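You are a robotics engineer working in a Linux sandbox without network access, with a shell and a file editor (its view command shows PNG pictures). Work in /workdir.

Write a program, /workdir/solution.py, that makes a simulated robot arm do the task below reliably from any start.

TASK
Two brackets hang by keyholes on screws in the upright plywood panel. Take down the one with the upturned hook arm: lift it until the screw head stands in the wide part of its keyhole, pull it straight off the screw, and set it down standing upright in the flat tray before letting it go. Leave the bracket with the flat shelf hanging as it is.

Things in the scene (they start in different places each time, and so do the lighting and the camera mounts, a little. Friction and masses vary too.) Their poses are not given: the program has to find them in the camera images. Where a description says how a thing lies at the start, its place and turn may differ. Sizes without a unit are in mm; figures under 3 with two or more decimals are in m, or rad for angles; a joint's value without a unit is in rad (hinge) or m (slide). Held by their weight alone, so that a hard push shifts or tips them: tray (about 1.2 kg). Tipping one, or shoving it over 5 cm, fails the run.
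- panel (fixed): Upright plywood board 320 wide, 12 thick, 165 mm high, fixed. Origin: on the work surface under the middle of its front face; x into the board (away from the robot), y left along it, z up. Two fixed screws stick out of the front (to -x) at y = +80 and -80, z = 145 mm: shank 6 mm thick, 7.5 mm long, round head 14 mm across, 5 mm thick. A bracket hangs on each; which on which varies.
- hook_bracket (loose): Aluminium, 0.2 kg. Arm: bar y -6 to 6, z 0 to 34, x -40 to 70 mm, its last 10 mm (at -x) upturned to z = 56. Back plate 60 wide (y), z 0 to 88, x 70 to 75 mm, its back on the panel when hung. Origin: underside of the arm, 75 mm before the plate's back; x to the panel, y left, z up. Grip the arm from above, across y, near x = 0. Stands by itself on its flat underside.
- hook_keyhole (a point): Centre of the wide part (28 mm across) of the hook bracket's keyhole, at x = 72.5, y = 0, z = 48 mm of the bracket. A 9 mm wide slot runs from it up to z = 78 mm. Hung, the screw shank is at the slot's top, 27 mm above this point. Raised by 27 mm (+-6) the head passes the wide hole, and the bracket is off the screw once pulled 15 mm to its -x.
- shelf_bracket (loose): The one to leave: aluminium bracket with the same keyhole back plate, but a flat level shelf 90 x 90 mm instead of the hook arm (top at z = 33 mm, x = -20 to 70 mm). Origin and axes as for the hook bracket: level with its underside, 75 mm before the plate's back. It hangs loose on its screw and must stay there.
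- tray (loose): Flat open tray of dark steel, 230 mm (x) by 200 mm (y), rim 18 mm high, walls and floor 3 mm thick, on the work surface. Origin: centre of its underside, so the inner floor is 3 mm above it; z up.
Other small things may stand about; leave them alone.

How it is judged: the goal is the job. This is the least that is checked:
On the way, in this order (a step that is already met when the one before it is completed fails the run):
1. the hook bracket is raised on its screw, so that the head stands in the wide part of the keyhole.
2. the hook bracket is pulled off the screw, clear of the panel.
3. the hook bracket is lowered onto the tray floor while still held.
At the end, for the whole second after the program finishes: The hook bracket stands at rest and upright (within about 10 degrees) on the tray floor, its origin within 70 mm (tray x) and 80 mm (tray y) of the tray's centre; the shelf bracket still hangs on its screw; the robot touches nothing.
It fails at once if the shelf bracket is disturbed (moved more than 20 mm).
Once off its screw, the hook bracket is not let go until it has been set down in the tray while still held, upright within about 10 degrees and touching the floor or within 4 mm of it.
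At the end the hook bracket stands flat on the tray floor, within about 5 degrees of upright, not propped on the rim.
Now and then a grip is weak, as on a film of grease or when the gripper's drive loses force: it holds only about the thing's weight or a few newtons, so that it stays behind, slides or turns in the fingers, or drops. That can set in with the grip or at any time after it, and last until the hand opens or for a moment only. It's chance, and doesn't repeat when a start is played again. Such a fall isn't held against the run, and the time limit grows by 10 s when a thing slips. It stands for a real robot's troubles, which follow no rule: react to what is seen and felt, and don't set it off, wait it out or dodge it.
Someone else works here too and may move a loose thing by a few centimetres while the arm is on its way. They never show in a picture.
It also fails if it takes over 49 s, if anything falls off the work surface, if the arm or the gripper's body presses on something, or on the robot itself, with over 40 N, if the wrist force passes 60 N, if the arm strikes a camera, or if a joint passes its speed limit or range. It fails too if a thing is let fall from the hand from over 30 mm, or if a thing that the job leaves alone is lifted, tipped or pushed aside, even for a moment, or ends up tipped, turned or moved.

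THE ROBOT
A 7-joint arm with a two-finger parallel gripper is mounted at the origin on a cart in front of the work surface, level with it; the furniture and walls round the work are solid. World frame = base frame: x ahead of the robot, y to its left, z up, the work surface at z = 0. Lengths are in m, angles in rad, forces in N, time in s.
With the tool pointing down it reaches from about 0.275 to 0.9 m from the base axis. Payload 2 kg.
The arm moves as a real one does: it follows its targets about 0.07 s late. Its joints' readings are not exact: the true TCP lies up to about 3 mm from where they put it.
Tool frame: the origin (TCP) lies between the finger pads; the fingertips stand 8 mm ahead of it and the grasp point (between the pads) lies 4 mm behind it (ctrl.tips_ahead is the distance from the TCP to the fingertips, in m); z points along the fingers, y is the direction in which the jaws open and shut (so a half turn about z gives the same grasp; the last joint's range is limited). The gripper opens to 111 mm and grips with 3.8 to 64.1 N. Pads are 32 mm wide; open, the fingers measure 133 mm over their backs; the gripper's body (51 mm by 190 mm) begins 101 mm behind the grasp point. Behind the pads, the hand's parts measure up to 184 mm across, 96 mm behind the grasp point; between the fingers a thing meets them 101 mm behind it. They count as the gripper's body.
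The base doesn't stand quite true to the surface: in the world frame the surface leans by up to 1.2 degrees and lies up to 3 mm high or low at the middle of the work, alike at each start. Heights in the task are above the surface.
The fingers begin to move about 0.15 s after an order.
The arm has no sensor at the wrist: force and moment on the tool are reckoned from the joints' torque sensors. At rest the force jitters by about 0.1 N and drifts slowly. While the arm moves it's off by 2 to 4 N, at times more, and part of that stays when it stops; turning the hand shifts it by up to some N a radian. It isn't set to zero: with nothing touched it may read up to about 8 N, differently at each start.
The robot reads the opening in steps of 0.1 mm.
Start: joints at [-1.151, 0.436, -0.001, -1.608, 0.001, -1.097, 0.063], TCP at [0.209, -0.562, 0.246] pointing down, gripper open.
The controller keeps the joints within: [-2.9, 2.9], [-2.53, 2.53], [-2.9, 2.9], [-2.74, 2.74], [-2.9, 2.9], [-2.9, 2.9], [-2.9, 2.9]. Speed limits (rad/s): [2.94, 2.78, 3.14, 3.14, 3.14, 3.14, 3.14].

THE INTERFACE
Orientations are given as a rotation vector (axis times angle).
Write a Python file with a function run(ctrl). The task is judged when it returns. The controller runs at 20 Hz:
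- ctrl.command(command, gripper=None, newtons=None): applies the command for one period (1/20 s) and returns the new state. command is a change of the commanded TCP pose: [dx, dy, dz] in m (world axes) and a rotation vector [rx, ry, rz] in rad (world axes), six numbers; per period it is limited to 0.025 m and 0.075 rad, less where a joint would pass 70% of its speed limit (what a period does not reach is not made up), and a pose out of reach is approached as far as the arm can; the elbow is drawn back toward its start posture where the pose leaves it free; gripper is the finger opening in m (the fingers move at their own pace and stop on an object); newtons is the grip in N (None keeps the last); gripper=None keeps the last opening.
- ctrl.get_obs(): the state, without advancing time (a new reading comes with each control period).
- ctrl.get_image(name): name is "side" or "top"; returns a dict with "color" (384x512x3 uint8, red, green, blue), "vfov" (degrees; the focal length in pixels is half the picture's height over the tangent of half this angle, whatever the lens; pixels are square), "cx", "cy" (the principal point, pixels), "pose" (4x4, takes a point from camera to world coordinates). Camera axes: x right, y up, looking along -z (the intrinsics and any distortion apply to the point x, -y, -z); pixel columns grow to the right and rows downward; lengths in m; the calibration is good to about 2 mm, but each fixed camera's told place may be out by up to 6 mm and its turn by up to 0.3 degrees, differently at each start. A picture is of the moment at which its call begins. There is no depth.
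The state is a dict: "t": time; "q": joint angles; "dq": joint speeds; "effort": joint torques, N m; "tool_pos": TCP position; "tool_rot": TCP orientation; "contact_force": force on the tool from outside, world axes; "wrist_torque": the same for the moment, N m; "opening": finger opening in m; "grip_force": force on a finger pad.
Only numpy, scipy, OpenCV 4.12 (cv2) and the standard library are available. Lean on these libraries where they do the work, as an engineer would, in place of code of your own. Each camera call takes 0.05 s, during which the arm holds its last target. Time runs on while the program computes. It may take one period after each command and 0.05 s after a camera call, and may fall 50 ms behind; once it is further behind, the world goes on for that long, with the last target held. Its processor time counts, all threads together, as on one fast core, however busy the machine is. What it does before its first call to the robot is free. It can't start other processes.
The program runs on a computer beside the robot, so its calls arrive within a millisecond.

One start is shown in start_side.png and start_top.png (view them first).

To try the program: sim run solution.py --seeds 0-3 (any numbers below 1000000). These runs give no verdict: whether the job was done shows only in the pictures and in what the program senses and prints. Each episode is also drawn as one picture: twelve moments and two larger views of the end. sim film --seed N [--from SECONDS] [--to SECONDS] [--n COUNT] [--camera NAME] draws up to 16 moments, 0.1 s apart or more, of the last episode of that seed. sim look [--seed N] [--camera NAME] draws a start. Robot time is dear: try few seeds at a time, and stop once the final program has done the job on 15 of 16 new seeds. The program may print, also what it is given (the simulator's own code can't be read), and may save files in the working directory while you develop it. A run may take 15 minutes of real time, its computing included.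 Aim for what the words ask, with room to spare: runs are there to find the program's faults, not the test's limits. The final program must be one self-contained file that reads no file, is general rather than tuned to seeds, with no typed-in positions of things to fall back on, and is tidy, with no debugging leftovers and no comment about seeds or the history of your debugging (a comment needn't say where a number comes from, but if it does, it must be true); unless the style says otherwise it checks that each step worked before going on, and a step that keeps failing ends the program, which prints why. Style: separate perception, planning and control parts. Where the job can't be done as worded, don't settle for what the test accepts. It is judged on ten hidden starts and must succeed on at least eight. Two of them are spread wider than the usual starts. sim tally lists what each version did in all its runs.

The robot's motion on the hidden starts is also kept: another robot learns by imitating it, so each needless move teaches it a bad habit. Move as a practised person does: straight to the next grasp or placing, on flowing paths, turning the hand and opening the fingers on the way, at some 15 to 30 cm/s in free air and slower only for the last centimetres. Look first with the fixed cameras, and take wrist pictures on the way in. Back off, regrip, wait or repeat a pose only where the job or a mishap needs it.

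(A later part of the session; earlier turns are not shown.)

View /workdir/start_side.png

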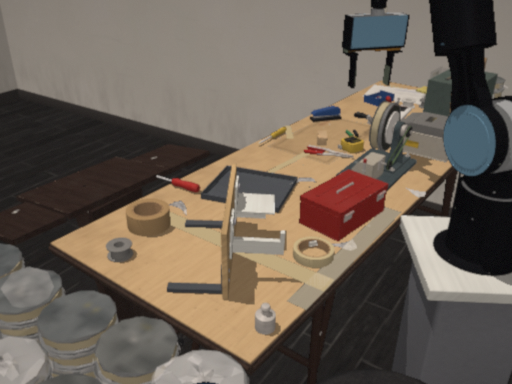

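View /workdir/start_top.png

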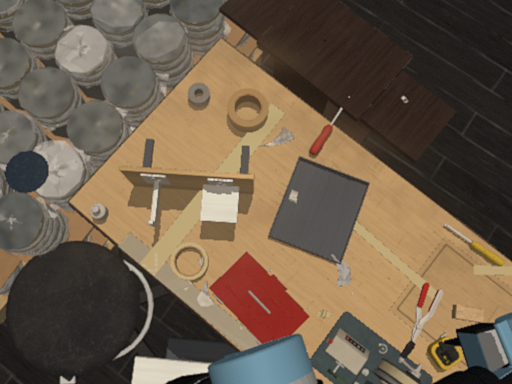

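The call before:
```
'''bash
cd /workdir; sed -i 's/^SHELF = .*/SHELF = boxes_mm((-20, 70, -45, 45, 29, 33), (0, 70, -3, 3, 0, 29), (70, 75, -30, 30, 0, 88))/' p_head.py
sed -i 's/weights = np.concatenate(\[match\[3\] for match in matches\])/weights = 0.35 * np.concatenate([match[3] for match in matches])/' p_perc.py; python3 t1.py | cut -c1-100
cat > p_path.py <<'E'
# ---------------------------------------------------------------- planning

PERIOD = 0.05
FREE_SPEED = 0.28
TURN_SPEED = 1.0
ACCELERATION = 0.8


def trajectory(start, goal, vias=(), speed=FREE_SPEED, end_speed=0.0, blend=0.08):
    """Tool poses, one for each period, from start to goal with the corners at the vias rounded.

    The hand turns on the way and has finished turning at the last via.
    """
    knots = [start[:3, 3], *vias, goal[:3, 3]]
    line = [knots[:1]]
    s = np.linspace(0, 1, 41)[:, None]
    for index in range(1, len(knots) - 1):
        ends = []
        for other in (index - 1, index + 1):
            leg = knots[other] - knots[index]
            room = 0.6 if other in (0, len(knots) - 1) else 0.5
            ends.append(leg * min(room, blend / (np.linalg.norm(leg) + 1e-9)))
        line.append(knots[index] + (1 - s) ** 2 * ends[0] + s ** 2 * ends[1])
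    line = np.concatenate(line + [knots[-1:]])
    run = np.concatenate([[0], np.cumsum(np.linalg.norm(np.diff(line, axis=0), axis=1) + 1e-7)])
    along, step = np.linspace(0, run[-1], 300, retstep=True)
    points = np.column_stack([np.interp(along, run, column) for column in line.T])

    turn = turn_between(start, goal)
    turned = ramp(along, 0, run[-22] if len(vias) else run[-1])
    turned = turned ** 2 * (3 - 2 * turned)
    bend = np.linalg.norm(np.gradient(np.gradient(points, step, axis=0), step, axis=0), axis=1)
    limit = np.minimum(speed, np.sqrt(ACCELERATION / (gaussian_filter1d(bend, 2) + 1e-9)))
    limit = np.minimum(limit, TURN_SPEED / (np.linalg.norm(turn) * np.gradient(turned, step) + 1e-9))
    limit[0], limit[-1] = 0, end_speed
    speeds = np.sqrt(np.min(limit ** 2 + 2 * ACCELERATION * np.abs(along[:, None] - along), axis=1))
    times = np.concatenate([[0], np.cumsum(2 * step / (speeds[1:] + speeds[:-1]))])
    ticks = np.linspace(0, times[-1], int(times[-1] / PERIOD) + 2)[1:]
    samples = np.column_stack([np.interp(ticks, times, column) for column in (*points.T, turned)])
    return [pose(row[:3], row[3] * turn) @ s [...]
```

View /workdir/pics/z.png

```text
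0 [ 0.634  0.006 -0.001] [  0.  -0. -11.] -1 [ 0.2 -1.5  1.1  2. ] [0.985 0.896] [ 0.528 -0.361] 13 
1 [0.653 0.048 0.001] [-0.  -0.   7.6] -1 [-0.8  0.3 -0.4 -1.1] [0.987 0.771] [ 0.517 -0.381] 15 [0.
2 [ 0.641  0.034 -0.001] [ 0.1 -0.1 -9.2] -1 [ 0.5 -0.1 -0.1  1.7] [0.98  0.853] [ 0.561 -0.293] 16 
3 [0.517 0.073 0.001] [ 0.  -0.   1.9] -1 [-0.8 -0.2  0.2 -1. ] [0.926 0.86 ] [ 0.609 -0.272] -7 [0.
4 [ 0.641  0.002 -0.001] [ 0.  -0.  -9.3] -1 [-0.3  1.2 -1.3  0.4] [0.98 0.92] [ 0.528 -0.381] 16 [0
5 [ 0.691 -0.039 -0.   ] [ 0.1 -0.1 -9.1] -1 [-1.   0.2 -0.3  0.3] [0.94  0.817] [ 0.483 -0.378] 8 [
6 [ 0.626 -0.008  0.   ] [ 0.1 -0.  -1.2] 1 [-0.1 -0.4  0.2  0.3] [0.86  0.863] [ 0.547 -0.308] -15 
7 [0.555 0.069 0.001] [ 0.1 -0.  -6.1] -1 [-1.1 -0.2  0.2 -0.6] [0.99  0.875] [ 0.577 -0.279] 17 [0.
8 [0.59  0.047 0.002] [0.1 0.  6.2] 1 [-2.1 -0.5  0.7 -1.8] [0.951 0.828] [ 0.523 -0.305] -9 [0.86] 
9 [ 0.614  0.08  -0.001] [ 0.  -0.  -7.1] 1 [ 0.3 -1.5  0.6  2.1] [0.965 0.756] [ 0.556 -0.377] -6 [
10 [ 0.611  0.027 -0.   ] [ 0.1 -0.  -5.7] 1 [-0.3 -0.2 -0.3  1. ] [1.    0.886] [ 0.466 -0.346] 3 [
11 [ 0.575 -0.018  0.001] [  0.1  -0.  -11.2] 1 [-0.8  3.1 -3.4 -1.1] [0.937 0.759] [ 0.487 -0.33 ] 
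12 [ 0.664 -0.009  0.   ] [ 0.  -0.  -7.3] -1 [-0.7  0.2 -0.4 -0.7] [0.988 0.875] [ 0.579 -0.329] -1
13 [0.643 0.096 0.001] [ 0.1 -0.  -5.3] -1 [-1.7 -1.8  1.5 -0.8] [0.992 0.957] [ 0.497 -0.418] 1 [0.
14 [0.635 0.114 0.   ] [-0. -0. 10.] -1 [-0.4  1.2 -1.2 -1. ] [0.996 0.69 ] [ 0.587 -0.326] 6 [0.978
15 [0.549 0.038 0.   ] [  0.1  -0.  -10.5] 1 [-1.1 -1.   0.5  0.2] [0.739 0.897] [ 0.462 -0.407] -4 
16 [0.673 0.026 0.   ] [ 0.1 -0.   6.2] -1 [-0.7  1.1 -1.1 -0.3] [0.951 0.908] [ 0.525 -0.416] -9 [0
17 [0.598 0.022 0.002] [ 0.  -0.  -7.8] -1 [-1.5  0.6 -0.4 -2.2] [0.997 0.843] [ 0.522 -0.314] -13 [
18 [ 0.56   0.107 -0.   ] [-0.  -0.1  0.7] -1 [-0.6 -0.6  0.4 -0.5] [0.972 0.831] [ 0.623 -0.242] 0 
19 [0.582 0.123 0.001] [  0.   -0.1 -11. ] -1 [-1.4  0.7 -0.5 -1.2] [0.998 0.922] [ 0.491 -0.301] 13
20 [ 0.557 -0.04   0.001] [ 0.  -0.   4.4] 1 [-0.6  1.3 -1.3 -0.5] [0.978 0.742] [ 0.462 -0.359] 7 [
21 [0.593 0.081 0.001] [ 0.2 -0.  -9.4] 1 [-1.7 -3.   2.   0.4] [0.82  0.832] [ 0.464 -0.394] -10 [1
22 [0.512 0.105 0.001] [ 0.  -0.   2.2] -1 [-0.7 -0.6  0.4 -0.7] [0.924 0.869] [ 0.493 -0.321] 15 [0
23 [ 0.603 -0.016 -0.   ] [ 0.  -0.  -8.9] -1 [ 0.2 -0.3 -0.1  0.5] [0.983 0.829] [ 0.5   -0.377] 1 
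seed 8: ran (14.52 s, 0.12 s of it while the program computed)
  peaks (forces smoothed over 0.04 s; joint_speed as a share of its limit): {'wrist_N': 19.85, 'joint_speed': 0.21}; upsets: ['tray was moved 16 mm at 9.4 s']
  printed:
    [[ 0.9941  0.1086 -0.0004  0.5172]
     [ 0.1086 -0.9941  0.0018  0.1197]
     [-0.0002 -0.0019 -1.      0.0906]
     [ 0.      0.      0.      1.    ]] [[-2.1484 -0.5449]
     [ 0.6646 -1.8247]]
    data/r_3065141.pkl
seed 8 drawn, picture: /workdir/pics/film_25_8.png
1 run
0.27 [ 209.09 -562.38  246.46] [-0.01  0.01 -0.01] F [-0.32 -0.68  3.03] M [ 0.26 -0.07  0.02] 111.1 0.0 0.05 8
0.32 [ 209.10 -562.37  246.48] [ 0.68  1.53 -0.08] F [-0.35 -0.71  2.89] M [ 0.24 -0.05  0.01] 111.1 0.0 None None
0.37 [ 209.38 -561.99  246.59] [ 1.39  3.34 -0.28] F [-0.46 -1.27  3.02] M [ 0.19 -0.04 -0.00] 111.1 0.0 None None
0.42 [ 210.18 -560.40  246.39] [ 2.59  6.18 -0.25] F [-0.35 -1.60  2.71] M [ 0.12 -0.04 -0.02] 104.9 0.0 None None
0.47 [ 211.57 -556.84  245.86] [ 4.06  8.95  0.05] F [-0.40 -1.24  2.05] M [ 0.04 -0.00 -0.02] 93.2 0.0 None None
0.52 [ 213.70 -550.94  245.20] [  5.60  11.17   0.39] F [ 0.00 -1.02  1.99] M [ 0.07 -0.00 -0.05] 79.8 0.0 None None
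0.57 [ 216.86 -542.90  244.69] [  6.92  13.06   0.53] F [-0.35 -1.41  2.89] M [ 0.17 -0.02 -0.05] 65.6 0.0 None None
0.62 [ 221.17 -533.09  244.39] [  7.91  14.98   0.39] F [-0.86 -0.96  2.03] M [ 0.09 -0.00  0.02] 55.5 0.0 None None
0.67 [ 226.41 -521.73  244.19] [  8.40  16.32   0.11] F [ 0.21 -1.41  3.79] M [ 0.24 -0.07 -0.04] 52.0 0.0 None None
0.72 [ 232.05 -509.14  244.04] [ 8.50 16.43 -0.23] F [ 0.66 -0.99  2.31] M [ 0.18 -0.07 -0.07] 50.6 0.0 None None
0.77 [ 237.81 -496.00  243.99] [ 8.48 15.99 -0.65] F [ 0.32 -0.04  2.94] M [ 0.26 -0.05 -0.04] 50.3 0.0 None None
0.82 [ 243.91 -482.82  243.92] [ 8.11 15.51 -1.06] F [-0.78 -0.52  2.38] M [ 0.22 -0.03  0.05] 50.1 0.0 None None
0.87 [ 250.09 -469.84  243.74] [ 7.68 15.23 -1.37] F [ 0.09 -1.18  1.93] M [ 0.18 -0.04 -0.02] 50.0 0.0 None None
0.92 [ 256.06 -457.08  243.42] [ 7.44 15.16 -1.53] F [-0.36 -0.46  1.76] M [ 0.16 -0.03  0.02] 50.0 0.0 None None
0.97 [ 261.88 -444.36  242.98] [ 7.36 15.15 -1.56] F [ 0.42  0.38  2.73] M [ 0.25 -0.04 -0.03] 50.0 0.0 None None
1.02 [ 267.60 -431.66  242.46] [ 7.37 15.15 -1.53] F [ 0.68 -0.31  3.33] M [ 0.29 -0.04 -0.06] 50.0 0.0 None None
1.07 [ 273.29 -418.98  241.93] [ 7.43 15.16 -1.48] F [ 0.55 -1.15  2.74] M [ 0.23 -0.04 -0.05] 50.0 0.0 None None
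1.12 [ 278.97 -406.29  241.42] [ 7.48 15.17 -1.45] F [-0.07 -0.55  2.97] M [ 0.24 -0.02  0.00] 50.0 0.0 None None
1.17 [ 284.67 -393.61  240.92] [ 7.52 15.19 -1.43] F [ 1.01 -0.84  1.90] M [ 0.17 -0.01 -0.09] 50.0 0.0 None None
1.22 [ 290.38 -380.92  240.44] [ 7.54 15.20 -1.44] F [ 1.34 -0.89  2.75] M [ 0.25 -0.01 -0.12] 50.0 0.0 None None
1.27 [ 296.10 -368.24  239.97] [ 7.56 15.22 -1.44] F [ 0.59 -1.04  1.82] M [ 0.18  0.00 -0.03] 50.0 0.0 None None
1.32 [ 301.82 -355.56  239.51] [ 7.58 15.23 -1.46] F [ 2.12 -1.28  2.65] M [ 0.23 -0.00 -0.17] 50.0 0.0 None None
1.37 [ 307.53 -342.88  239.04] [ 7.60 15.25 -1.47] F [ 2.04 -0.46  3.14] M [ 0.27  0.02 -0.17] 50.0 0.0 None None
1.42 [ 313.25 -330.20  238.57] [ 7.62 15.27 -1.48] F [ 1.17 -1.87  2.60] M [ 0.24  0.02 -0.10] 50.0 0.0 None None
1.47 [ 318.97 -317.51  238.10] [ 7.63 15.29 -1.49] F [ 1.97 -1.42  2.80] M [ 0.24  0.03 -0.17] 50.0 0.0 None None
1.52 [ 324.70 -304.83  237.62] [ 7.65 15.30 -1.50] F [ 2.38 -1.62  2.58] M [ 0.22  0.04 -0.17] 50.0 0.0 None None
1.57 [ 330.42 -292.14  237.15] [ 7.66 15.32 -1.51] F [ 1.83 -1.48  3.09] M [ 0.27  0.05 -0.12] 50.0 0.0 None None
1.62 [ 336.14 -279.46  236.68] [ 7.68 15.34 -1.52] F [ 2.96 -0.64  3.66] M [ 0.31  0.08 -0.23] 50.0 0.0 None None
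1.67 [ 341.87 -266.78  236.21] [ 7.68 15.35 -1.53] F [ 2.51 -1.42  2.89] M [ 0.25  0.07 -0.18] 50.0 0.0 None None
1.72 [ 347.59 -254.10  235.74] [ 7.70 15.37 -1.54] F [ 3.54 -0.52  3.67] M [ 0.32  0.09 -0.28] 50.0 0.0 None None
1.77 [ 353.32 -241.41  235.27] [ 7.71 15.39 -1.55] F [ 3.41 -0.73  3.15] M [ 0.28  0.08 -0.26] 50.0 0.0 None None
1.82 [ 359.04 -228.73  234.80] [ 7.72 15.40 -1.57] F [ 3.19 -0.86  3.14] M [ 0.23  0.09 -0.24] 50.0 0.0 None None
1.87 [ 364.77 -216.04  234.33] [ 7.73 15.41 -1.57] F [ 3.27 -0.63  2.69] M [ 0.21  0.10 -0.25] 50.0 0.0 None None
1.92 [ 370.50 -203.36  233.86] [ 7.74 15.43 -1.59] F [ 4.44 -1.20  2.93] M [ 0.24  0.11 -0.28] 50.0 0.0 None None
1.97 [ 376.23 -190.67  233.39] [ 7.74 15.44 -1.60] F [ 4.11 -0.61  2.64] M [ 0.19  0.10 -0.29] 50.0 0.0 None None
2.02 [ 381.96 -177.98  232.92] [ 7.75 15.45 -1.61] F [ 4.36 -0.93  2.98] M [ 0.25  0.14 -0.30] 50.0 0.0 None None
2.07 [ 387.69 -165.30  232.45] [ 7.76 15.46 -1.62] F [ 3.95 -1.43  2.91] M [ 0.22  0.14 -0.23] 50.0 0.0 None None
2.12 [ 393.43 -152.61  232.00] [ 7.76 15.48 -1.65] F [ 4.90 -0.38  2.54] M [ 0.21  0.13 -0.33] 50.0 0.0 None None
2.17 [ 399.18 -139.94  231.79] [ 7.74 15.51 -1.92] F [ 5.61 -0.89  2.43] M [ 0.17  0.14 -0.34] 50.0 0.0 None None
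2.22 [ 404.74 -127.23  231.51] [ 7.92 15.50 -2.12] F [ 5.21 -0.89  2.67] M [ 0.16  0.11 -0.30] 50.0 0.0 None None
2.27 [ 409.95 -114.45  230.98] [ 8.44 15.42 -2.07] F [ 5.27 -0.28  1.81] M [ 0.14  0.12 -0.33] 50.0 0.0 None None
2.32 [ 415.38 -101.75  230.47] [ 8.75 15.41 -2.04] F [ 5.74 -0.08  2.90] M [ 0.18  0.17 -0.37] 50.0 0.0 None None
2.37 [421.08 -89.09 229.99] [ 8.79 15.45 -2.04] F [ 5.45 -0.44  3.38] M [ 0.20  0.21 -0.29] 50.0 0.0 None None
2.42 [426.88 -76.44 229.52] [ 8.72 15.50 -2.05] F [ 6.44 -0.30  2.39] M [ 0.14  0.14 -0.36] 50.0 0.0 None None
2.47 [432.76 -63.78 229.04] [ 8.58 15.54 -2.05] F [ 5.81 -0.41  2.94] M [ 0.18  0.19 -0.32] 50.0 0.0 None None
2.52 [438.72 -51.10 228.55] [ 8.36 15.57 -2.05] F [ 6.27 -1.05  3.39] M [ 0.21  0.24 -0.29] 50.0 0.0 None None
2.57 [444.68 -38.42 228.07] [ 8.13 15.58 -2.05] F [ 5.47 -0.17  2.71] M [ 0.16  0.19 -0.28] 50.0 0.0 None None
2.62 [450.43 -25.73 227.60] [ 8.12 15.59 -2.06] F [ 6.34 -1.06  2.39] M [ 0.14  0.17 -0.26] 50.0 0.0 None None
2.67 [456.13 -13.05 227.14] [ 8.16 15.61 -2.07] F [ 5.65 -1.55  3.25] M [ 0.17  0.23 -0.18] 50.0 0.0 None None
2.72 [461.85  -0.37 226.67] [ 8.17 15.63 -2.09] F [ 6.24 -0.19  3.36] M [ 0.18  0.23 -0.29] 50.0 0.0 None None
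2.77 [ 467.58   12.31  226.20] [ 8.18 15.65 -2.10] F [ 6.36 -0.67  3.01] M [ 0.16  0.22 -0.27] 50.0 0.0 None None
2.82 [ 473.32   24.99  225.74] [ 8.18 15.67 -2.12] F [ 7.41  0.11  2.80] M [ 0.14  0.20 -0.36] 50.0 0.0 None None
2.87 [ 479.06   37.67  225.26] [ 8.17 15.68 -2.30] F [ 6.37  0.11  2.17] M [ 0.10  0.16 -0.31] 50.0 0.0 None None
2.92 [ 484.86   50.35  224.68] [ 8.06 15.59 -3.59] F [ 7.14 -0.18  2.53] M [ 0.10  0.17 -0.30] 50.0 0.0 None None
2.97 [ 490.82   62.98  223.47] [ 7.52 14.95 -5.90] F [ 7.57  0.16  2.47] M [ 0.11  0.11 -0.31] 50.0 0.0 None None
3.02 [ 496.26   75.16  220.94] [ 6.69 12.99 -8.27] F [ 6.97 -0.21  3.51] M [ 0.15  0.15 -0.25] 50.0 0.0 None None
3.07 [ 501.29   86.51  216.65] [  5.54  10.23 -10.22] F [ 7.17  0.49  4.23] M [ 0.17  0.21 -0.34] 50.0 0.0 None None
3.12 [ 505.52   96.73  210.66] [  4.55   7.18 -11.81] F [ 7.64  1.05  4.35] M [ 0.25  0.22 -0.35] 50.0 0.0 None None
3.17 [ 508.86  105.01  203.23] [  3.85   4.74 -13.35] F [ 7.51  2.19  3.81] M [ 0.23  0.19 -0.40] 50.0 0.0 None None
3.22 [ 511.59  111.32  194.51] [  3.18   2.99 -15.20] F [ 6.87  1.50  4.52] M [ 0.24  0.36 -0.38] 50.0 0.0 None None
3.27 [ 514.38  116.21  184.71] [  1.85   1.35 -17.78] F [ 7.35  0.76  4.14] M [ 0.21  0.22 -0.31] 50.0 0.0 None None
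3.32 [ 516.62  119.77  173.26] [  0.41  -0.47 -20.10] F [ 8.42  0.80  3.63] M [ 0.18  0.14 -0.35] 50.0 0.0 None None
3.37 [ 517.81  121.96  160.10] [ -0.62  -2.30 -20.87] F [ 6.99  1.38  3.59] M [ 0.21  0.19 -0.33] 50.0 0.0 None None
3.42 [ 517.87  122.68  145.93] [ -0.68  -3.02 -19.57] F [ 6.52  1.12  3.59] M [ 0.20  0.23 -0.31] 50.0 0.0 None None
3.47 [ 517.13  122.33  131.97] [  0.06  -2.66 -16.53] F [ 6.68  1.45  2.43] M [ 0.14  0.23 -0.39] 50.0 0.0 None None
3.52 [ 516.20  121.60  119.46] [  0.99  -1.94 -12.93] F [ 7.52  0.31  2.24] M [ 0.13  0.26 -0.38] 50.0 0.0 None None
3.57 [ 515.57  121.05  109.11] [ 1.62 -1.39 -9.53] F [ 7.28 -0.10  1.78] M [ 0.11  0.22 -0.32] 50.0 0.0 None None
3.62 [ 515.32  120.82  101.10] [ 1.87 -1.15 -6.39] F [ 7.13  0.35  1.40] M [ 0.10  0.20 -0.35] 50.0 0.0 None None
3.67 [ 515.33  120.72   95.46] [ 1.85 -1.06 -3.16] F [ 7.42  0.89  1.51] M [ 0.13  0.22 -0.38] 50.0 0.0 None None
3.72 [ 515.70  120.43   92.25] [ 1.49 -0.77 -1.62] F [ 8.21  1.14  2.00] M [ 0.13  0.18 -0.44] 50.0 0.0 None None
3.77 [ 515.90  120.12   90.74] [ 1.29 -0.46 -0.11] F [ 7.95  1.12  2.02] M [ 0.12  0.19 -0.43] 50.0 0.0 None None
3.82 [ 515.95  119.92   90.61] [ 1.24 -0.25  0.01] F [ 7.70  1.16  2.43] M [ 0.12  0.22 -0.44] 50.0 0.0 None None
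3.87 [ 516.36  119.79   91.06] [ 0.83 -0.13 -0.43] F [ 7.83  0.98  2.72] M [ 0.11  0.20 -0.42] 50.0 0.0 None None
3.92 [ 516.97  119.74   91.53] [ 0.21 -0.07 -0.91] F [ 7.66  1.72  2.48] M [ 0.10  0.18 -0.45] 50.0 0.0 None None
3.97 [ 517.46  119.67   91.97] [-0.27 -0.01 -1.34] F [ 7.79  1.42  2.52] M [ 0.11  0.18 -0.45] 50.0 0.0 None None
4.02 [ 517.73  119.61   92.32] [-0.54  0.05 -1.70] F [ 7.85  1.15  2.71] M [ 0.11  0.19 -0.42] 50.0 0.0 None None
4.07 [ 517.82  119.57   92.45] [-0.64  0.09 -1.83] F [ 7.50  1.13  2.45] M [ 0.10  0.17 -0.40] 50.0 0.0 None None
4.12 [ 517.78  119.57   92.33] [-0.59  0.10 -1.70] F [ 7.64  0.94  2.41] M [ 0.09  0.16 -0.40] 50.0 0.0 None None
4.17 [ 517.65  119.58   92.02] [-0.46  0.09 -1.39] F [ 7.55  1.02  2.29] M [ 0.10  0.17 -0.41] 50.0 0.0 0.0 8
4.22 [ 517.48  119.59   91.63] [-0.30  0.08 -1.01] F [ 7.40  1.42  2.27] M [ 0.10  0.17 -0.42] 50.0 0.0 0.0 8
4.27 [ 517.33  119.61   91.28] [-0.15  0.11 -0.65] F [ 7.68  1.30  2.31] M [ 0.11  0.17 -0.44] 50.0 0.0 0.0 8
4.32 [ 517.22  119.64   91.01] [-0.04  0.12 -0.38] F [ 7.88  1.29  2.61] M [ 0.13  0.19 -0.45] 43.7 0.0 0.0 8
4.37 [ 517.16  119.68   90.83] [ 0.01  0.11 -0.20] F [ 7.81  1.27  2.52] M [ 0.13  0.19 -0.44] 32.1 0.0 0.0 8
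4.42 [ 517.04  119.91   90.70] [ 0.13 -0.09 -0.07] F [ 7.22  1.90  2.68] M [ 0.26  0.36 -0.43] 18.5 0.4 0.0 8
4.47 [ 517.15  120.14   90.64] [ 0.01 -0.22 -0.02] F [ 7.24  3.68  1.77] M [ 0.56  0.27 -0.27] 13.9 7.7 0.0 8
4.52 [ 517.13  120.44   90.61] [ 0.00 -0.25  0.02] F [ 7.61  2.99  1.51] M [ 0.47  0.25 -0.30] 13.8 7.6 0.0 8
4.57 [ 517.11  120.63   90.59] [-0.00 -0.23  0.04] F [ 7.40  2.80  1.42] M [ 0.42  0.27 -0.31] 13.8 7.5 0.0 8
4.62 [ 517.10  120.75   90.58] [-0.01 -0.17  0.05] F [ 7.28  2.71  1.52] M [ 0.39  0.28 -0.31] 13.8 7.5 0.0 8
4.67 [ 517.13  120.91   90.61] [-0.07 -0.15  0.02] F [ 7.10  2.69  2.43] M [ 0.39  0.32 -0.30] 13.8 4.9 0.0 8
4.72 [ 517.22  121.00   90.65] [-0.17 -0.06 -0.02] F [ 7.42  2.39  2.50] M [ 0.34  0.30 -0.33] 13.8 4.3 0.0 8
4.77 [ 517.27  121.06   90.68] [-0.24  0.03 -0.05] F [ 7.31  2.53  2.38] M [ 0.33  0.29 -0.33] 13.8 4.2 0.0 8
4.82 [ 517.28  121.14   90.70] [-0.27  0.10 -0.07] F [ 7.50  2.67  2.34] M [ 0.35  0.26 -0.34] 13.7 4.2 0.0 8
4.87 [ 517.27  121.26   90.70] [-0.27  0.16 -0.07] F [ 7.47  2.48  2.29] M [ 0.34  0.25 -0.34] 13.7 4.2 0.0 8
4.92 [ 517.25  121.42   90.71] [-0.27  0.15 -0.08] F [ 7.64  2.51  2.33] M [ 0.34  0.24 -0.33] 13.7 4.2 0.0 8
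4.97 [ 517.23  121.57   90.70] [-0.26  0.16 -0.07] F [ 7.70  2.57  2.49] M [ 0.35  0.23 -0.33] 13.5 4.2 0.0 8
5.02 [ 517.21  121.73   90.70] [-0.26  0.16 -0.07] F [ 7.75  2.50  2.50] M [ 0.35  0.21 -0.33] 13.5 4.2 0.0 8
5.07 [ 517.18  121.88   90.70] [-0.25  0.16 -0.07] F [ 7.87  2.50  2.63] M [ 0.36  0.20 -0.33] 13.4 4.2 0.0 8
5.12 [ 517.15  122.03   90.71] [-0.24  0.16 -0.08] F [ 7.89  2.45  2.62] M [ 0.36  0.18 -0.32] 13.4 4.2 0.0 8
5.17 [ 517.11  122.17   90.71] [-0.22  0.17 -0.07] F [ 7.97  2.42  2.74] M [ 0.36  0.19 -0.33] 13.4 4.2 0.0 8
5.22 [ 517.07  122.30   90.71] [-0.19  0.18 -0.08] F [ 8.11  2.40  2.84] M [ 0.34  0.18 -0.33] 13.3 4.2 0.0 8
5.27 [ 517.03  122.44   90.71] [-0.16  0.18 -0.07] F [ 8.02  2.27  3.02] M [ 0.34  0.18 -0.32] 13.3 4.2 0.0 8
5.32 [ 516.99  122.57   90.70] [-0.13  0.18 -0.07] F [ 8.12  2.08  2.81] M [ 0.34  0.17 -0.32] 13.3 4.2 0.0 8
5.37 [ 516.94  122.69   90.70] [-0.10  0.16 -0.06] F [ 7.92  2.08  2.84] M [ 0.34  0.16 -0.32] 13.2 4.2 0.0 8
5.42 [ 516.90  122.80   90.69] [-0.08  0.16 -0.05] F [ 8.00  1.92  3.03] M [ 0.34  0.18 -0.31] 13.2 4.2 0.0 45
5.47 [ 516.87  122.90   90.68] [-0.05  0.16 -0.05] F [ 8.18  2.14  3.05] M [ 0.34  0.18 -0.32] 13.2 4.2 0.0 45
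5.52 [ 516.84  122.99   90.68] [-0.04  0.18 -0.04] F [ 8.13  2.09  3.18] M [ 0.34  0.18 -0.32] 13.1 4.2 0.0 45
5.57 [ 516.81  123.08   90.67] [-0.02  0.20 -0.04] F [ 8.21  2.35  3.06] M [ 0.34  0.16 -0.33] 13.1 4.2 0.0 45
< truncated lines 143-157 >
...3  0.45  4.50] F [ 7.34  0.44  0.50] M [ 0.09  0.22 -0.37] 11.8 44.6 None None
6.47 [ 516.06  123.00  112.75] [ 0.67  0.91  3.97] F [ 7.86  0.44  0.58] M [ 0.07  0.22 -0.39] 11.8 44.6 None None
6.52 [ 516.32  122.96  115.64] [ 0.41  0.95  1.99] F [ 7.69  0.06  0.80] M [ 0.07  0.34 -0.34] 11.8 44.6 None None
6.57 [ 516.37  123.11  117.63] [ 0.36  0.80  0.00] F [ 6.32 -0.35  0.82] M [ 0.04  0.53 -0.29] 11.8 44.6 None None
6.62 [ 516.36  123.30  118.35] [ 0.37  0.60 -0.71] F [ 6.06 -0.33  0.31] M [ 0.00  0.54 -0.28] 11.8 44.6 None None
6.67 [ 516.30  123.42  118.41] [ 0.42  0.49 -0.77] F [ 6.81 -0.37  0.26] M [ 0.05  0.35 -0.29] 11.8 44.6 None None
6.72 [ 516.30  123.50  118.37] [ 0.42  0.41 -0.74] F [ 6.76 -0.43  0.34] M [ 0.04  0.36 -0.31] 11.8 44.6 None None
6.87 [ 516.29  123.75  117.85] [-0.54  0.06 -0.21] F [ 6.96 -0.58  0.01] M [ 0.02  0.37 -0.31] 11.8 44.6 None None
6.92 [ 516.22  123.94  117.73] [-3.15 -0.43 -0.10] F [ 7.95 -0.22  0.57] M [ 0.08  0.19 -0.31] 11.8 44.6 None None
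6.97 [ 515.17  123.86  117.23] [-5.06 -0.68  0.41] F [ 9.11  0.38  0.40] M [ 0.14  0.07 -0.36] 11.8 44.6 None None
7.02 [ 512.15  123.32  116.70] [-4.99 -0.46  0.94] F [ 8.25  0.76  0.12] M [ 0.11  0.15 -0.38] 11.8 44.6 None None
7.07 [ 508.17  122.66  116.50] [-3.96 -0.12  1.14] F [ 7.59  0.90 -0.21] M [ 0.08  0.22 -0.42] 11.8 44.6 None None
7.12 [ 504.52  122.24  116.71] [-3.25 -0.03  0.93] F [ 7.19  1.19  0.48] M [ 0.10  0.27 -0.42] 11.8 44.6 None None
7.17 [ 501.47  122.07  117.15] [-3.15 -0.17  0.49] F [ 7.25  0.61  0.67] M [ 0.11  0.27 -0.37] 11.8 44.6 None None
7.22 [ 498.72  121.97  117.59] [-3.35 -0.40  0.05] F [ 7.54  0.46  0.73] M [ 0.14  0.26 -0.37] 11.8 44.6 None None
7.27 [ 495.98  121.81  117.88] [-3.56 -0.56 -0.24] F [ 7.88  0.33 -0.13] M [ 0.09  0.18 -0.36] 11.8 44.6 None None
7.32 [ 493.11  121.54  117.98] [-3.64 -0.61 -0.34] F [ 7.62  0.34  0.08] M [ 0.11  0.21 -0.35] 11.8 44.6 None None
7.37 [ 490.14  121.17  117.95] [-3.62 -0.57 -0.31] F [ 7.16 -0.54  0.56] M [ 0.11  0.23 -0.27] 11.8 44.6 None None
7.42 [ 487.13  120.78  117.85] [-3.56 -0.50 -0.21] F [ 7.24 -0.38  1.14] M [ 0.15  0.29 -0.29] 11.8 44.6 None None
7.47 [ 484.13  120.39  117.75] [-3.50 -0.43 -0.11] F [ 7.56  0.45  1.30] M [ 0.15  0.29 -0.35] 11.8 44.6 None None
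7.52 [ 481.15  120.02  117.68] [-3.22 -0.35 -0.04] F [ 7.52  0.24  1.56] M [ 0.16  0.32 -0.35] 11.8 44.6 None None
7.57 [ 478.36  119.69  117.69] [-1.40 -0.12 -0.05] F [ 6.84  0.70  1.68] M [ 0.17  0.38 -0.37] 11.8 44.6 None None
7.62 [ 476.47  119.49  117.88] [ 0.49  0.07 -0.23] F [ 6.65  0.53  1.88] M [ 0.15  0.45 -0.39] 11.8 44.6 None None
7.67 [ 476.13  119.55  118.12] [ 0.83  0.02 -0.48] F [ 7.67  0.95  2.19] M [ 0.19  0.32 -0.41] 11.8 44.6 None None
7.72 [ 476.29  119.59  118.20] [ 0.67 -0.03 -0.56] F [ 7.46  1.21  2.09] M [ 0.20  0.34 -0.39] 11.8 44.6 None None
7.77 [ 476.54  119.57  118.26] [ 0.42 -0.00 -0.62] F [ 7.31  1.15  1.99] M [ 0.18  0.32 -0.40] 11.8 44.6 None None
7.92 [ 476.95  119.42  117.96] [-0.49  0.15  0.94] F [ 7.29  0.71  1.63] M [ 0.16  0.34 -0.37] 11.8 44.6 None None
7.97 [ 476.69  119.46  118.12] [-1.21  0.10  3.23] F [ 7.74  0.80  1.33] M [ 0.20  0.30 -0.37] 11.8 44.6 None None
8.02 [ 475.41  119.23  119.24] [-1.78  0.33  6.72] F [ 7.69  0.75  0.82] M [ 0.18  0.28 -0.36] 11.8 44.6 None None
8.07 [ 473.23  118.88  122.27] [-2.18  0.69 10.14] F [ 7.39 -0.41  0.23] M [ 0.16  0.29 -0.27] 11.8 44.6 None None
8.12 [ 470.60  118.68  127.78] [-2.55  0.74 12.20] F [ 6.78 -0.19 -0.14] M [ 0.13  0.25 -0.28] 11.8 44.6 None None
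8.17 [ 467.85  118.66  135.47] [-1.99 -0.99 10.64] F [ 6.99  0.15  0.51] M [ 0.16  0.29 -0.31] 11.8 44.6 None None
8.22 [ 465.79  118.23  143.85] [-1.45 -4.16  7.41] F [ 6.26  0.98  0.75] M [ 0.20  0.26 -0.31] 11.8 44.6 None None
8.27 [ 464.64  116.43  151.42] [-1.26 -8.02  4.32] F [ 7.05  2.13  0.58] M [ 0.23  0.21 -0.38] 11.8 44.6 None None
8.32 [ 463.97  112.48  157.43] [ -0.92 -12.17   2.16] F [ 6.48  2.64  1.27] M [ 0.28  0.23 -0.34] 11.8 44.6 None None
8.37 [ 463.61  105.66  161.78] [ -0.20 -15.86   0.84] F [ 6.93  3.21  0.96] M [ 0.29  0.26 -0.42] 11.8 44.6 None None
8.42 [ 463.75   95.98  164.87] [  0.72 -18.91  -0.13] F [ 7.26  2.90  1.08] M [ 0.28  0.27 -0.42] 11.8 44.6 None None
8.47 [ 464.47   83.77  166.97] [  1.58 -20.50  -1.08] F [ 6.46  2.95  1.58] M [ 0.26  0.33 -0.42] 11.8 44.6 None None
8.52 [ 465.88   69.74  168.27] [  2.09 -20.28  -2.00] F [ 6.13  1.78  1.40] M [ 0.18  0.30 -0.38] 11.8 44.6 None None
8.57 [ 467.79   54.93  168.93] [  2.29 -19.26  -2.80] F [ 5.91  0.15  0.81] M [ 0.11  0.28 -0.29] 11.8 44.6 None None
8.62 [ 470.00   40.17  169.21] [  2.23 -18.27  -3.33] F [ 7.77  0.55  1.82] M [ 0.13  0.30 -0.41] 11.8 44.6 None None
8.67 [ 472.23   25.77  169.07] [  2.16 -17.65  -3.43] F [ 7.18  1.41  0.73] M [ 0.09  0.24 -0.44] 11.8 44.6 None None
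8.72 [ 474.37   11.68  168.68] [  2.18 -17.34  -3.29] F [ 7.62  1.30  0.74] M [ 0.11  0.25 -0.43] 11.8 44.6 None None
8.77 [476.45  -2.22 168.23] [  2.26 -17.23  -3.09] F [ 6.68  1.71  1.07] M [ 0.14  0.28 -0.42] 11.8 44.6 None None
8.82 [478.54 -16.02 167.82] [  2.32 -17.20  -2.93] F [ 7.34  2.43  0.65] M [ 0.12  0.27 -0.49] 11.8 44.6 None None
8.87 [480.67 -29.81 167.50] [  2.34 -17.19  -2.86] F [ 7.00  2.56  0.50] M [ 0.11  0.25 -0.49] 11.8 44.6 None None
8.92 [482.82 -43.60 167.24] [  2.35 -17.18  -2.84] F [ 7.17  2.38  0.60] M [ 0.13  0.25 -0.47] 11.8 44.6 None None
8.97 [484.98 -57.40 167.01] [  2.34 -17.16  -2.86] F [ 8.15  1.49  1.12] M [ 0.14  0.28 -0.46] 11.8 44.6 None None
9.02 [487.14 -71.21 166.79] [  2.34 -17.13  -2.90] F [ 7.92  0.57  0.12] M [ 0.08  0.19 -0.40] 11.8 44.6 None None
9.07 [489.30 -85.02 166.57] [  2.33 -17.10  -2.93] F [ 7.86  0.59  1.15] M [ 0.13  0.28 -0.38] 11.8 44.6 None None
9.12 [491.45 -98.82 166.35] [  2.34 -17.08  -2.95] F [ 7.66  0.45  0.57] M [ 0.10  0.23 -0.39] 11.8 44.6 None None
9.17 [ 493.60 -112.64  166.12] [  2.35 -17.05  -2.97] F [ 7.19  1.04  0.89] M [ 0.12  0.26 -0.41] 11.8 44.6 None None
9.22 [ 495.74 -126.44  165.89] [  2.36 -17.02  -2.98] F [ 6.73  0.63  0.87] M [ 0.13  0.28 -0.35] 11.8 44.6 None None
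9.27 [ 497.88 -140.27  165.65] [  2.38 -16.97  -3.00] F [ 6.28  2.23  0.18] M [ 0.11  0.20 -0.43] 11.8 44.6 None None
9.32 [ 499.93 -154.29  165.45] [  2.48 -16.73  -3.05] F [ 6.86  1.55  1.14] M [ 0.16  0.27 -0.41] 11.8 44.6 None None
9.37 [ 501.87 -168.50  165.28] [  2.69 -16.30  -3.12] F [ 6.99  1.55  1.50] M [ 0.16  0.30 -0.42] 11.8 44.6 None None
9.42 [ 503.79 -182.68  165.11] [  2.93 -15.90  -3.20] F [ 6.47  1.85  0.59] M [ 0.12  0.26 -0.45] 11.8 44.6 None None
9.47 [ 505.81 -196.59  164.90] [  3.06 -15.77  -3.24] F [ 5.95  1.40  0.26] M [ 0.10  0.25 -0.39] 11.8 44.6 None None
9.52 [ 507.96 -210.28  164.67] [  3.07 -15.85  -3.26] F [ 5.78  1.87  0.06] M [ 0.09  0.20 -0.41] 11.8 44.6 None None
9.57 [ 510.17 -223.87  164.39] [  3.01 -16.02  -3.86] F [ 6.94  2.20 -0.13] M [ 0.08  0.17 -0.47] 11.8 44.6 None None
9.62 [ 512.50 -237.48  163.82] [  2.81 -15.99  -5.60] F [ 7.39  1.63  0.95] M [ 0.13  0.22 -0.45] 11.8 44.6 None None
9.67 [ 514.91 -251.26  162.41] [  2.34 -14.64  -8.09] F [ 7.11  0.96  2.16] M [ 0.12  0.27 -0.42] 11.8 44.6 None None
9.72 [ 517.14 -264.57  159.48] [  1.72 -11.68 -10.37] F [ 7.87 -0.28  2.80] M [ 0.02  0.21 -0.39] 11.8 44.6 None None
9.77 [ 518.44 -276.18  154.76] [  1.76  -8.63 -12.10] F [ 7.74 -0.36  2.57] M [ 0.03  0.29 -0.40] 11.8 44.6 None None
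9.82 [ 519.46 -285.83  148.39] [  1.83  -5.95 -13.46] F [ 6.87 -0.38  3.20] M [ 0.07  0.37 -0.38] 11.8 44.6 None None
9.87 [ 520.37 -293.46  140.69] [  1.79  -3.85 -14.87] F [ 6.63  0.40  1.73] M [ 0.02  0.25 -0.42] 11.8 44.6 None None
9.92 [ 521.21 -299.31  131.80] [  1.59  -2.10 -16.69] F [ 7.43  0.28  1.88] M [ 0.05  0.28 -0.42] 11.8 44.6 None None
9.97 [ 522.18 -303.74  121.70] [  1.02  -0.25 -19.18] F [ 6.64  0.28  1.77] M [ 0.05  0.29 -0.38] 11.8 44.6 None None
10.02 [ 523.48 -307.01  110.25] [ -0.13   2.12 -21.61] F [ 6.53 -0.18  2.16] M [ 0.03  0.25 -0.34] 11.8 44.6 None None
10.07 [ 524.20 -308.70   97.14] [ -0.85   3.80 -21.40] F [ 6.29  0.03  2.44] M [ 0.08  0.29 -0.35] 11.8 44.6 None None
10.12 [ 523.90 -308.71   83.39] [ -0.55   3.80 -18.57] F [ 6.19  0.48  0.76] M [ 0.10  0.29 -0.33] 11.8 44.6 None None
10.17 [ 523.04 -307.75   70.61] [  0.31   2.84 -14.72] F [ 6.67  0.50  0.24] M [ 0.16  0.33 -0.34] 11.8 44.6 None None
10.22 [ 522.38 -306.76   59.90] [  0.97   1.86 -10.96] F [ 6.51  0.72 -0.31] M [ 0.17  0.31 -0.33] 11.8 44.6 None None
10.27 [ 522.18 -306.16   51.66] [ 1.17  1.26 -7.67] F [ 7.42  0.79  0.47] M [ 0.19  0.36 -0.37] 11.8 44.6 None None
10.32 [ 522.37 -305.81   45.79] [ 0.98  0.91 -4.44] F [ 7.80  0.18 -0.28] M [ 0.14  0.30 -0.35] 11.8 44.6 None None
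10.37 [ 522.66 -305.51   42.26] [ 0.69  0.60 -2.27] F [ 7.09  0.07  0.12] M [ 0.16  0.30 -0.30] 11.8 44.6 None None
10.42 [ 523.02 -305.29   40.74] [ 0.33  0.38 -0.75] F [ 7.15  0.15  0.26] M [ 0.14  0.29 -0.30] 11.8 44.6 None None
10.47 [ 523.42 -305.20   40.65] [-0.07  0.30 -0.65] F [ 7.29  0.14  1.17] M [ 0.15  0.26 -0.32] 11.8 44.6 None None
10.52 [ 523.73 -305.31   40.96] [-0.38  0.40 -0.97] F [ 7.17 -0.12  1.43] M [ 0.14  0.26 -0.30] 11.8 44.6 None None
10.57 [ 523.98 -305.43   41.30] [-0.63  0.52 -1.31] F [ 6.94  0.06  1.38] M [ 0.14  0.27 -0.31] 11.8 44.6 None None
10.72 [ 523.94 -305.31   41.33] [-0.59  0.40 -2.34] F [ 6.98  0.09  1.39] M [ 0.16  0.30 -0.31] 11.8 44.6 None None
10.77 [ 524.09 -305.41   41.11] [-0.74  0.50 -3.12] F [ 7.20  0.10  1.50] M [ 0.15  0.28 -0.33] 11.8 44.6 None None
10.82 [ 524.26 -305.48   40.40] [-0.91  0.58 -3.41] F [ 7.24  0.11  1.45] M [ 0.14  0.27 -0.33] 11.8 44.6 None None
10.87 [ 524.23 -305.41   39.22] [-0.88  0.50 -3.22] F [ 7.40 -0.36  1.16] M [ 0.13  0.25 -0.30] 11.8 44.6 None None
10.92 [ 524.00 -305.25   37.73] [-0.65  0.34 -2.74] F [ 7.45 -0.17  1.24] M [ 0.14  0.28 -0.31] 11.8 44.6 None None
10.97 [ 523.71 -305.10   36.18] [-0.36  0.20 -2.19] F [ 7.30 -0.15  1.56] M [ 0.17  0.32 -0.32] 11.8 44.6 None None
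11.02 [ 523.47 -305.01   34.70] [-0.12  0.10 -1.71] F [ 7.52  0.76  1.78] M [ 0.18  0.34 -0.37] 11.8 44.6 None None
11.07 [ 523.32 -304.96   33.39] [ 0.03  0.06 -1.40] F [ 7.22  0.24  1.63] M [ 0.17  0.33 -0.34] 11.8 44.6 None None
11.12 [ 523.25 -304.96   32.22] [ 0.10  0.06 -1.23] F [ 7.42  0.58  1.23] M [ 0.15  0.30 -0.36] 11.8 44.6 None None
11.17 [ 523.25 -304.97   31.17] [ 0.10  0.06 -1.18] F [ 7.31  0.88  1.04] M [ 0.13  0.28 -0.39] 11.8 44.6 None None
11.22 [ 523.28 -304.97   30.19] [ 0.07  0.07 -1.20] F [ 7.36  1.15  0.97] M [ 0.13  0.27 -0.41] 11.8 44.6 None None
11.27 [ 523.31 -304.98   29.23] [ 0.04  0.08 -1.23] F [ 7.21  1.26  0.91] M [ 0.14  0.26 -0.40] 11.8 44.6 None None
11.32 [ 523.33 -304.98   28.26] [ 0.02  0.08 -1.27] F [ 7.31  1.09  1.05] M [ 0.14  0.27 -0.40] 11.8 44.6 None None
11.37 [ 523.35 -304.98   27.27] [ 0.00  0.08 -1.28] F [ 7.35  0.95  0.88] M [ 0.13  0.26 -0.38] 11.8 44.6 None None
11.42 [ 523.34 -304.98   26.28] [ 0.01  0.07 -1.28] F [ 7.12  1.12  0.75] M [ 0.13  0.24 -0.40] 11.8 44.6 None None
11.47 [ 523.34 -304.97   25.26] [ 0.01  0.06 -1.27] F [ 7.08  1.14  0.69] M [ 0.11  0.24 -0.40] 11.8 44.6 None None
11.52 [ 523.33 -304.97   24.24] [ 0.03  0.06 -1.25] F [ 6.97  0.78  0.60] M [ 0.11  0.23 -0.36] 11.8 44.6 None None
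11.57 [ 523.32 -304.96   23.23] [ 0.03  0.05 -1.24] F [ 7.41  0.42  0.61] M [ 0.11  0.22 -0.35] 11.8 44.6 None None
11.62 [ 523.41 -305.08   22.42] [-0.06  0.17 -1.42] F [  8.20   1.46  13.31] M [ 0.35  0.62 -0.40] 11.8 44.8 None None
11.67 [ 523.61 -305.19   22.00] [-0.26  0.29 -1.01] F [  9.00   2.78  19.86] M [ 0.62  0.72 -0.44] 11.8 45.0 None None
11.72 [ 523.65 -305.19   21.94] [-0.30  0.28 -0.95] F [  7.75   2.78  19.98] M [ 0.64  0.93 -0.44] 11.8 45.0 None None
11.77 [ 523.66 -305.19   21.93] [-0.31  0.29 -0.94] F [  7.53   2.97  20.39] M [ 0.69  1.00 -0.44] 11.8 45.0 None None
11.82 [ 523.66 -305.20   21.92] [-0.31  0.29 -0.93] F [  7.35   3.08  20.83] M [ 0.73  1.08 -0.45] 11.8 45.0 None None
11.87 [ 523.67 -305.20   21.91] [-0.32  0.30 -0.91] F [  7.03   3.21  21.33] M [ 0.78  1.16 -0.46] 11.8 45.0 None None
11.92 [ 523.68 -305.21   21.89] [-0.33  0.31 -0.90] F [  6.82   3.49  21.90] M [ 0.81  1.25 -0.45] 11.8 45.0 0.05 None
11.97 [ 523.69 -305.23   21.88] [-0.34  0.32 -0.88] F [  6.86   3.24  21.39] M [ 0.78  1.23 -0.47] 11.8 45.0 0.05 None
12.02 [ 523.72 -305.23   21.85] [-0.37  0.33 -0.86] F [  6.81   3.14  20.84] M [ 0.79  1.21 -0.46] 11.8 45.0 0.05 None
12.07 [ 523.99 -305.31   21.52] [-0.64  0.40 -0.53] F [ 7.66 -0.17  3.33] M [ 0.09  0.13 -0.32] 18.2 0.0 0.05 None
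12.12 [ 523.84 -305.19   21.26] [-0.49  0.28 -0.27] F [ 7.21  0.18  2.79] M [ 0.10  0.15 -0.32] 29.8 0.0 0.05 None
12.17 [ 523.60 -305.09   21.12] [-0.25  0.18 -0.13] F [ 6.88 -0.04  2.61] M [ 0.11  0.18 -0.30] 42.0 0.0 0.05 None
12.22 [ 523.48 -305.08   21.06] [-0.13  0.18 -0.06] F [ 7.01  0.21  2.62] M [ 0.12  0.18 -0.32] 47.2 0.0 0.05 None
12.27 [ 523.44 -305.11   21.02] [-0.09  0.20 -0.03] F [ 7.15 -0.01  2.57] M [ 0.11  0.19 -0.33] 49.0 0.0 0.05 None
12.32 [ 523.41 -305.11   20.99] [-0.06  0.20 -0.00] F [ 7.13  0.16  2.62] M [ 0.11  0.18 -0.31] 49.7 0.0 0.05 None
12.37 [ 523.40 -305.09   20.96] [-0.05  0.18  0.03] F [ 7.09  0.06  2.81] M [ 0.11  0.20 -0.32] 49.9 0.0 0.05 None
12.42 [ 523.38 -305.07   20.93] [-0.03  0.16  0.96] F [ 7.11 -0.01  2.66] M [ 0.12  0.20 -0.31] 49.9 0.0 None None
12.47 [ 523.26 -304.99   20.98] [ 0.09  0.08  3.57] F [ 7.68 -0.09  2.28] M [ 0.10  0.16 -0.33] 50.0 0.0 None None
12.52 [ 522.40 -304.52   21.93] [ 0.95 -0.38  7.07] F [ 7.39 -0.51  1.49] M [ 0.09  0.15 -0.29] 50.0 0.0 None None
12.57 [ 521.21 -303.88   24.74] [ 2.14 -1.03 10.48] F [ 7.57  0.09  0.76] M [ 0.10  0.17 -0.34] 50.0 0.0 None None
12.62 [ 520.67 -303.56   30.06] [ 2.68 -1.35 13.15] F [ 7.18  0.54  0.62] M [ 0.10  0.17 -0.35] 50.0 0.0 None None
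12.67 [ 520.96 -303.63   37.97] [ 2.39 -1.27 15.02] F [ 7.13  0.72  1.45] M [ 0.13  0.20 -0.37] 50.0 0.0 None None
12.72 [ 521.61 -303.88   48.05] [ 1.74 -1.02 16.50] F [ 8.03  0.62  1.02] M [ 0.08  0.11 -0.39] 50.0 0.0 None None
12.77 [ 522.14 -304.06   59.78] [ 1.21 -0.84 17.65] F [ 8.01  1.06  1.06] M [ 0.06  0.10 -0.43] 50.0 0.0 None None
12.82 [ 522.53 -304.19   72.76] [ 0.82 -0.72 16.23] F [ 7.04  1.03  2.99] M [ 0.14  0.23 -0.38] 50.0 0.0 None None
12.87 [ 523.16 -304.55   85.91] [ 0.19 -0.36 12.86] F [ 6.51  0.65  2.38] M [ 0.09  0.12 -0.33] 50.0 0.0 None None
12.92 [ 523.91 -305.06   97.82] [-0.56  0.15  8.95] F [ 6.92  1.94  3.05] M [ 0.09  0.16 -0.44] 50.0 0.0 None None
12.97 [ 524.47 -305.42  107.58] [-1.12  0.51  5.41] F [ 7.82  0.78  3.02] M [ 0.07  0.12 -0.40] 50.0 0.0 None None
13.02 [ 524.69 -305.57  114.87] [-1.34  0.66  2.57] F [ 8.02  0.71  2.87] M [ 0.06  0.10 -0.41] 50.0 0.0 None None
13.07 [ 524.62 -305.57  119.64] [-1.27  0.66  0.46] F [ 7.53  0.54  2.56] M [ 0.06  0.08 -0.36] 50.0 0.0 None None
13.12 [ 524.34 -305.49  122.07] [-0.99  0.58 -1.07] F [ 7.12  0.99  2.48] M [ 0.05  0.09 -0.38] 50.0 0.0 None None
```

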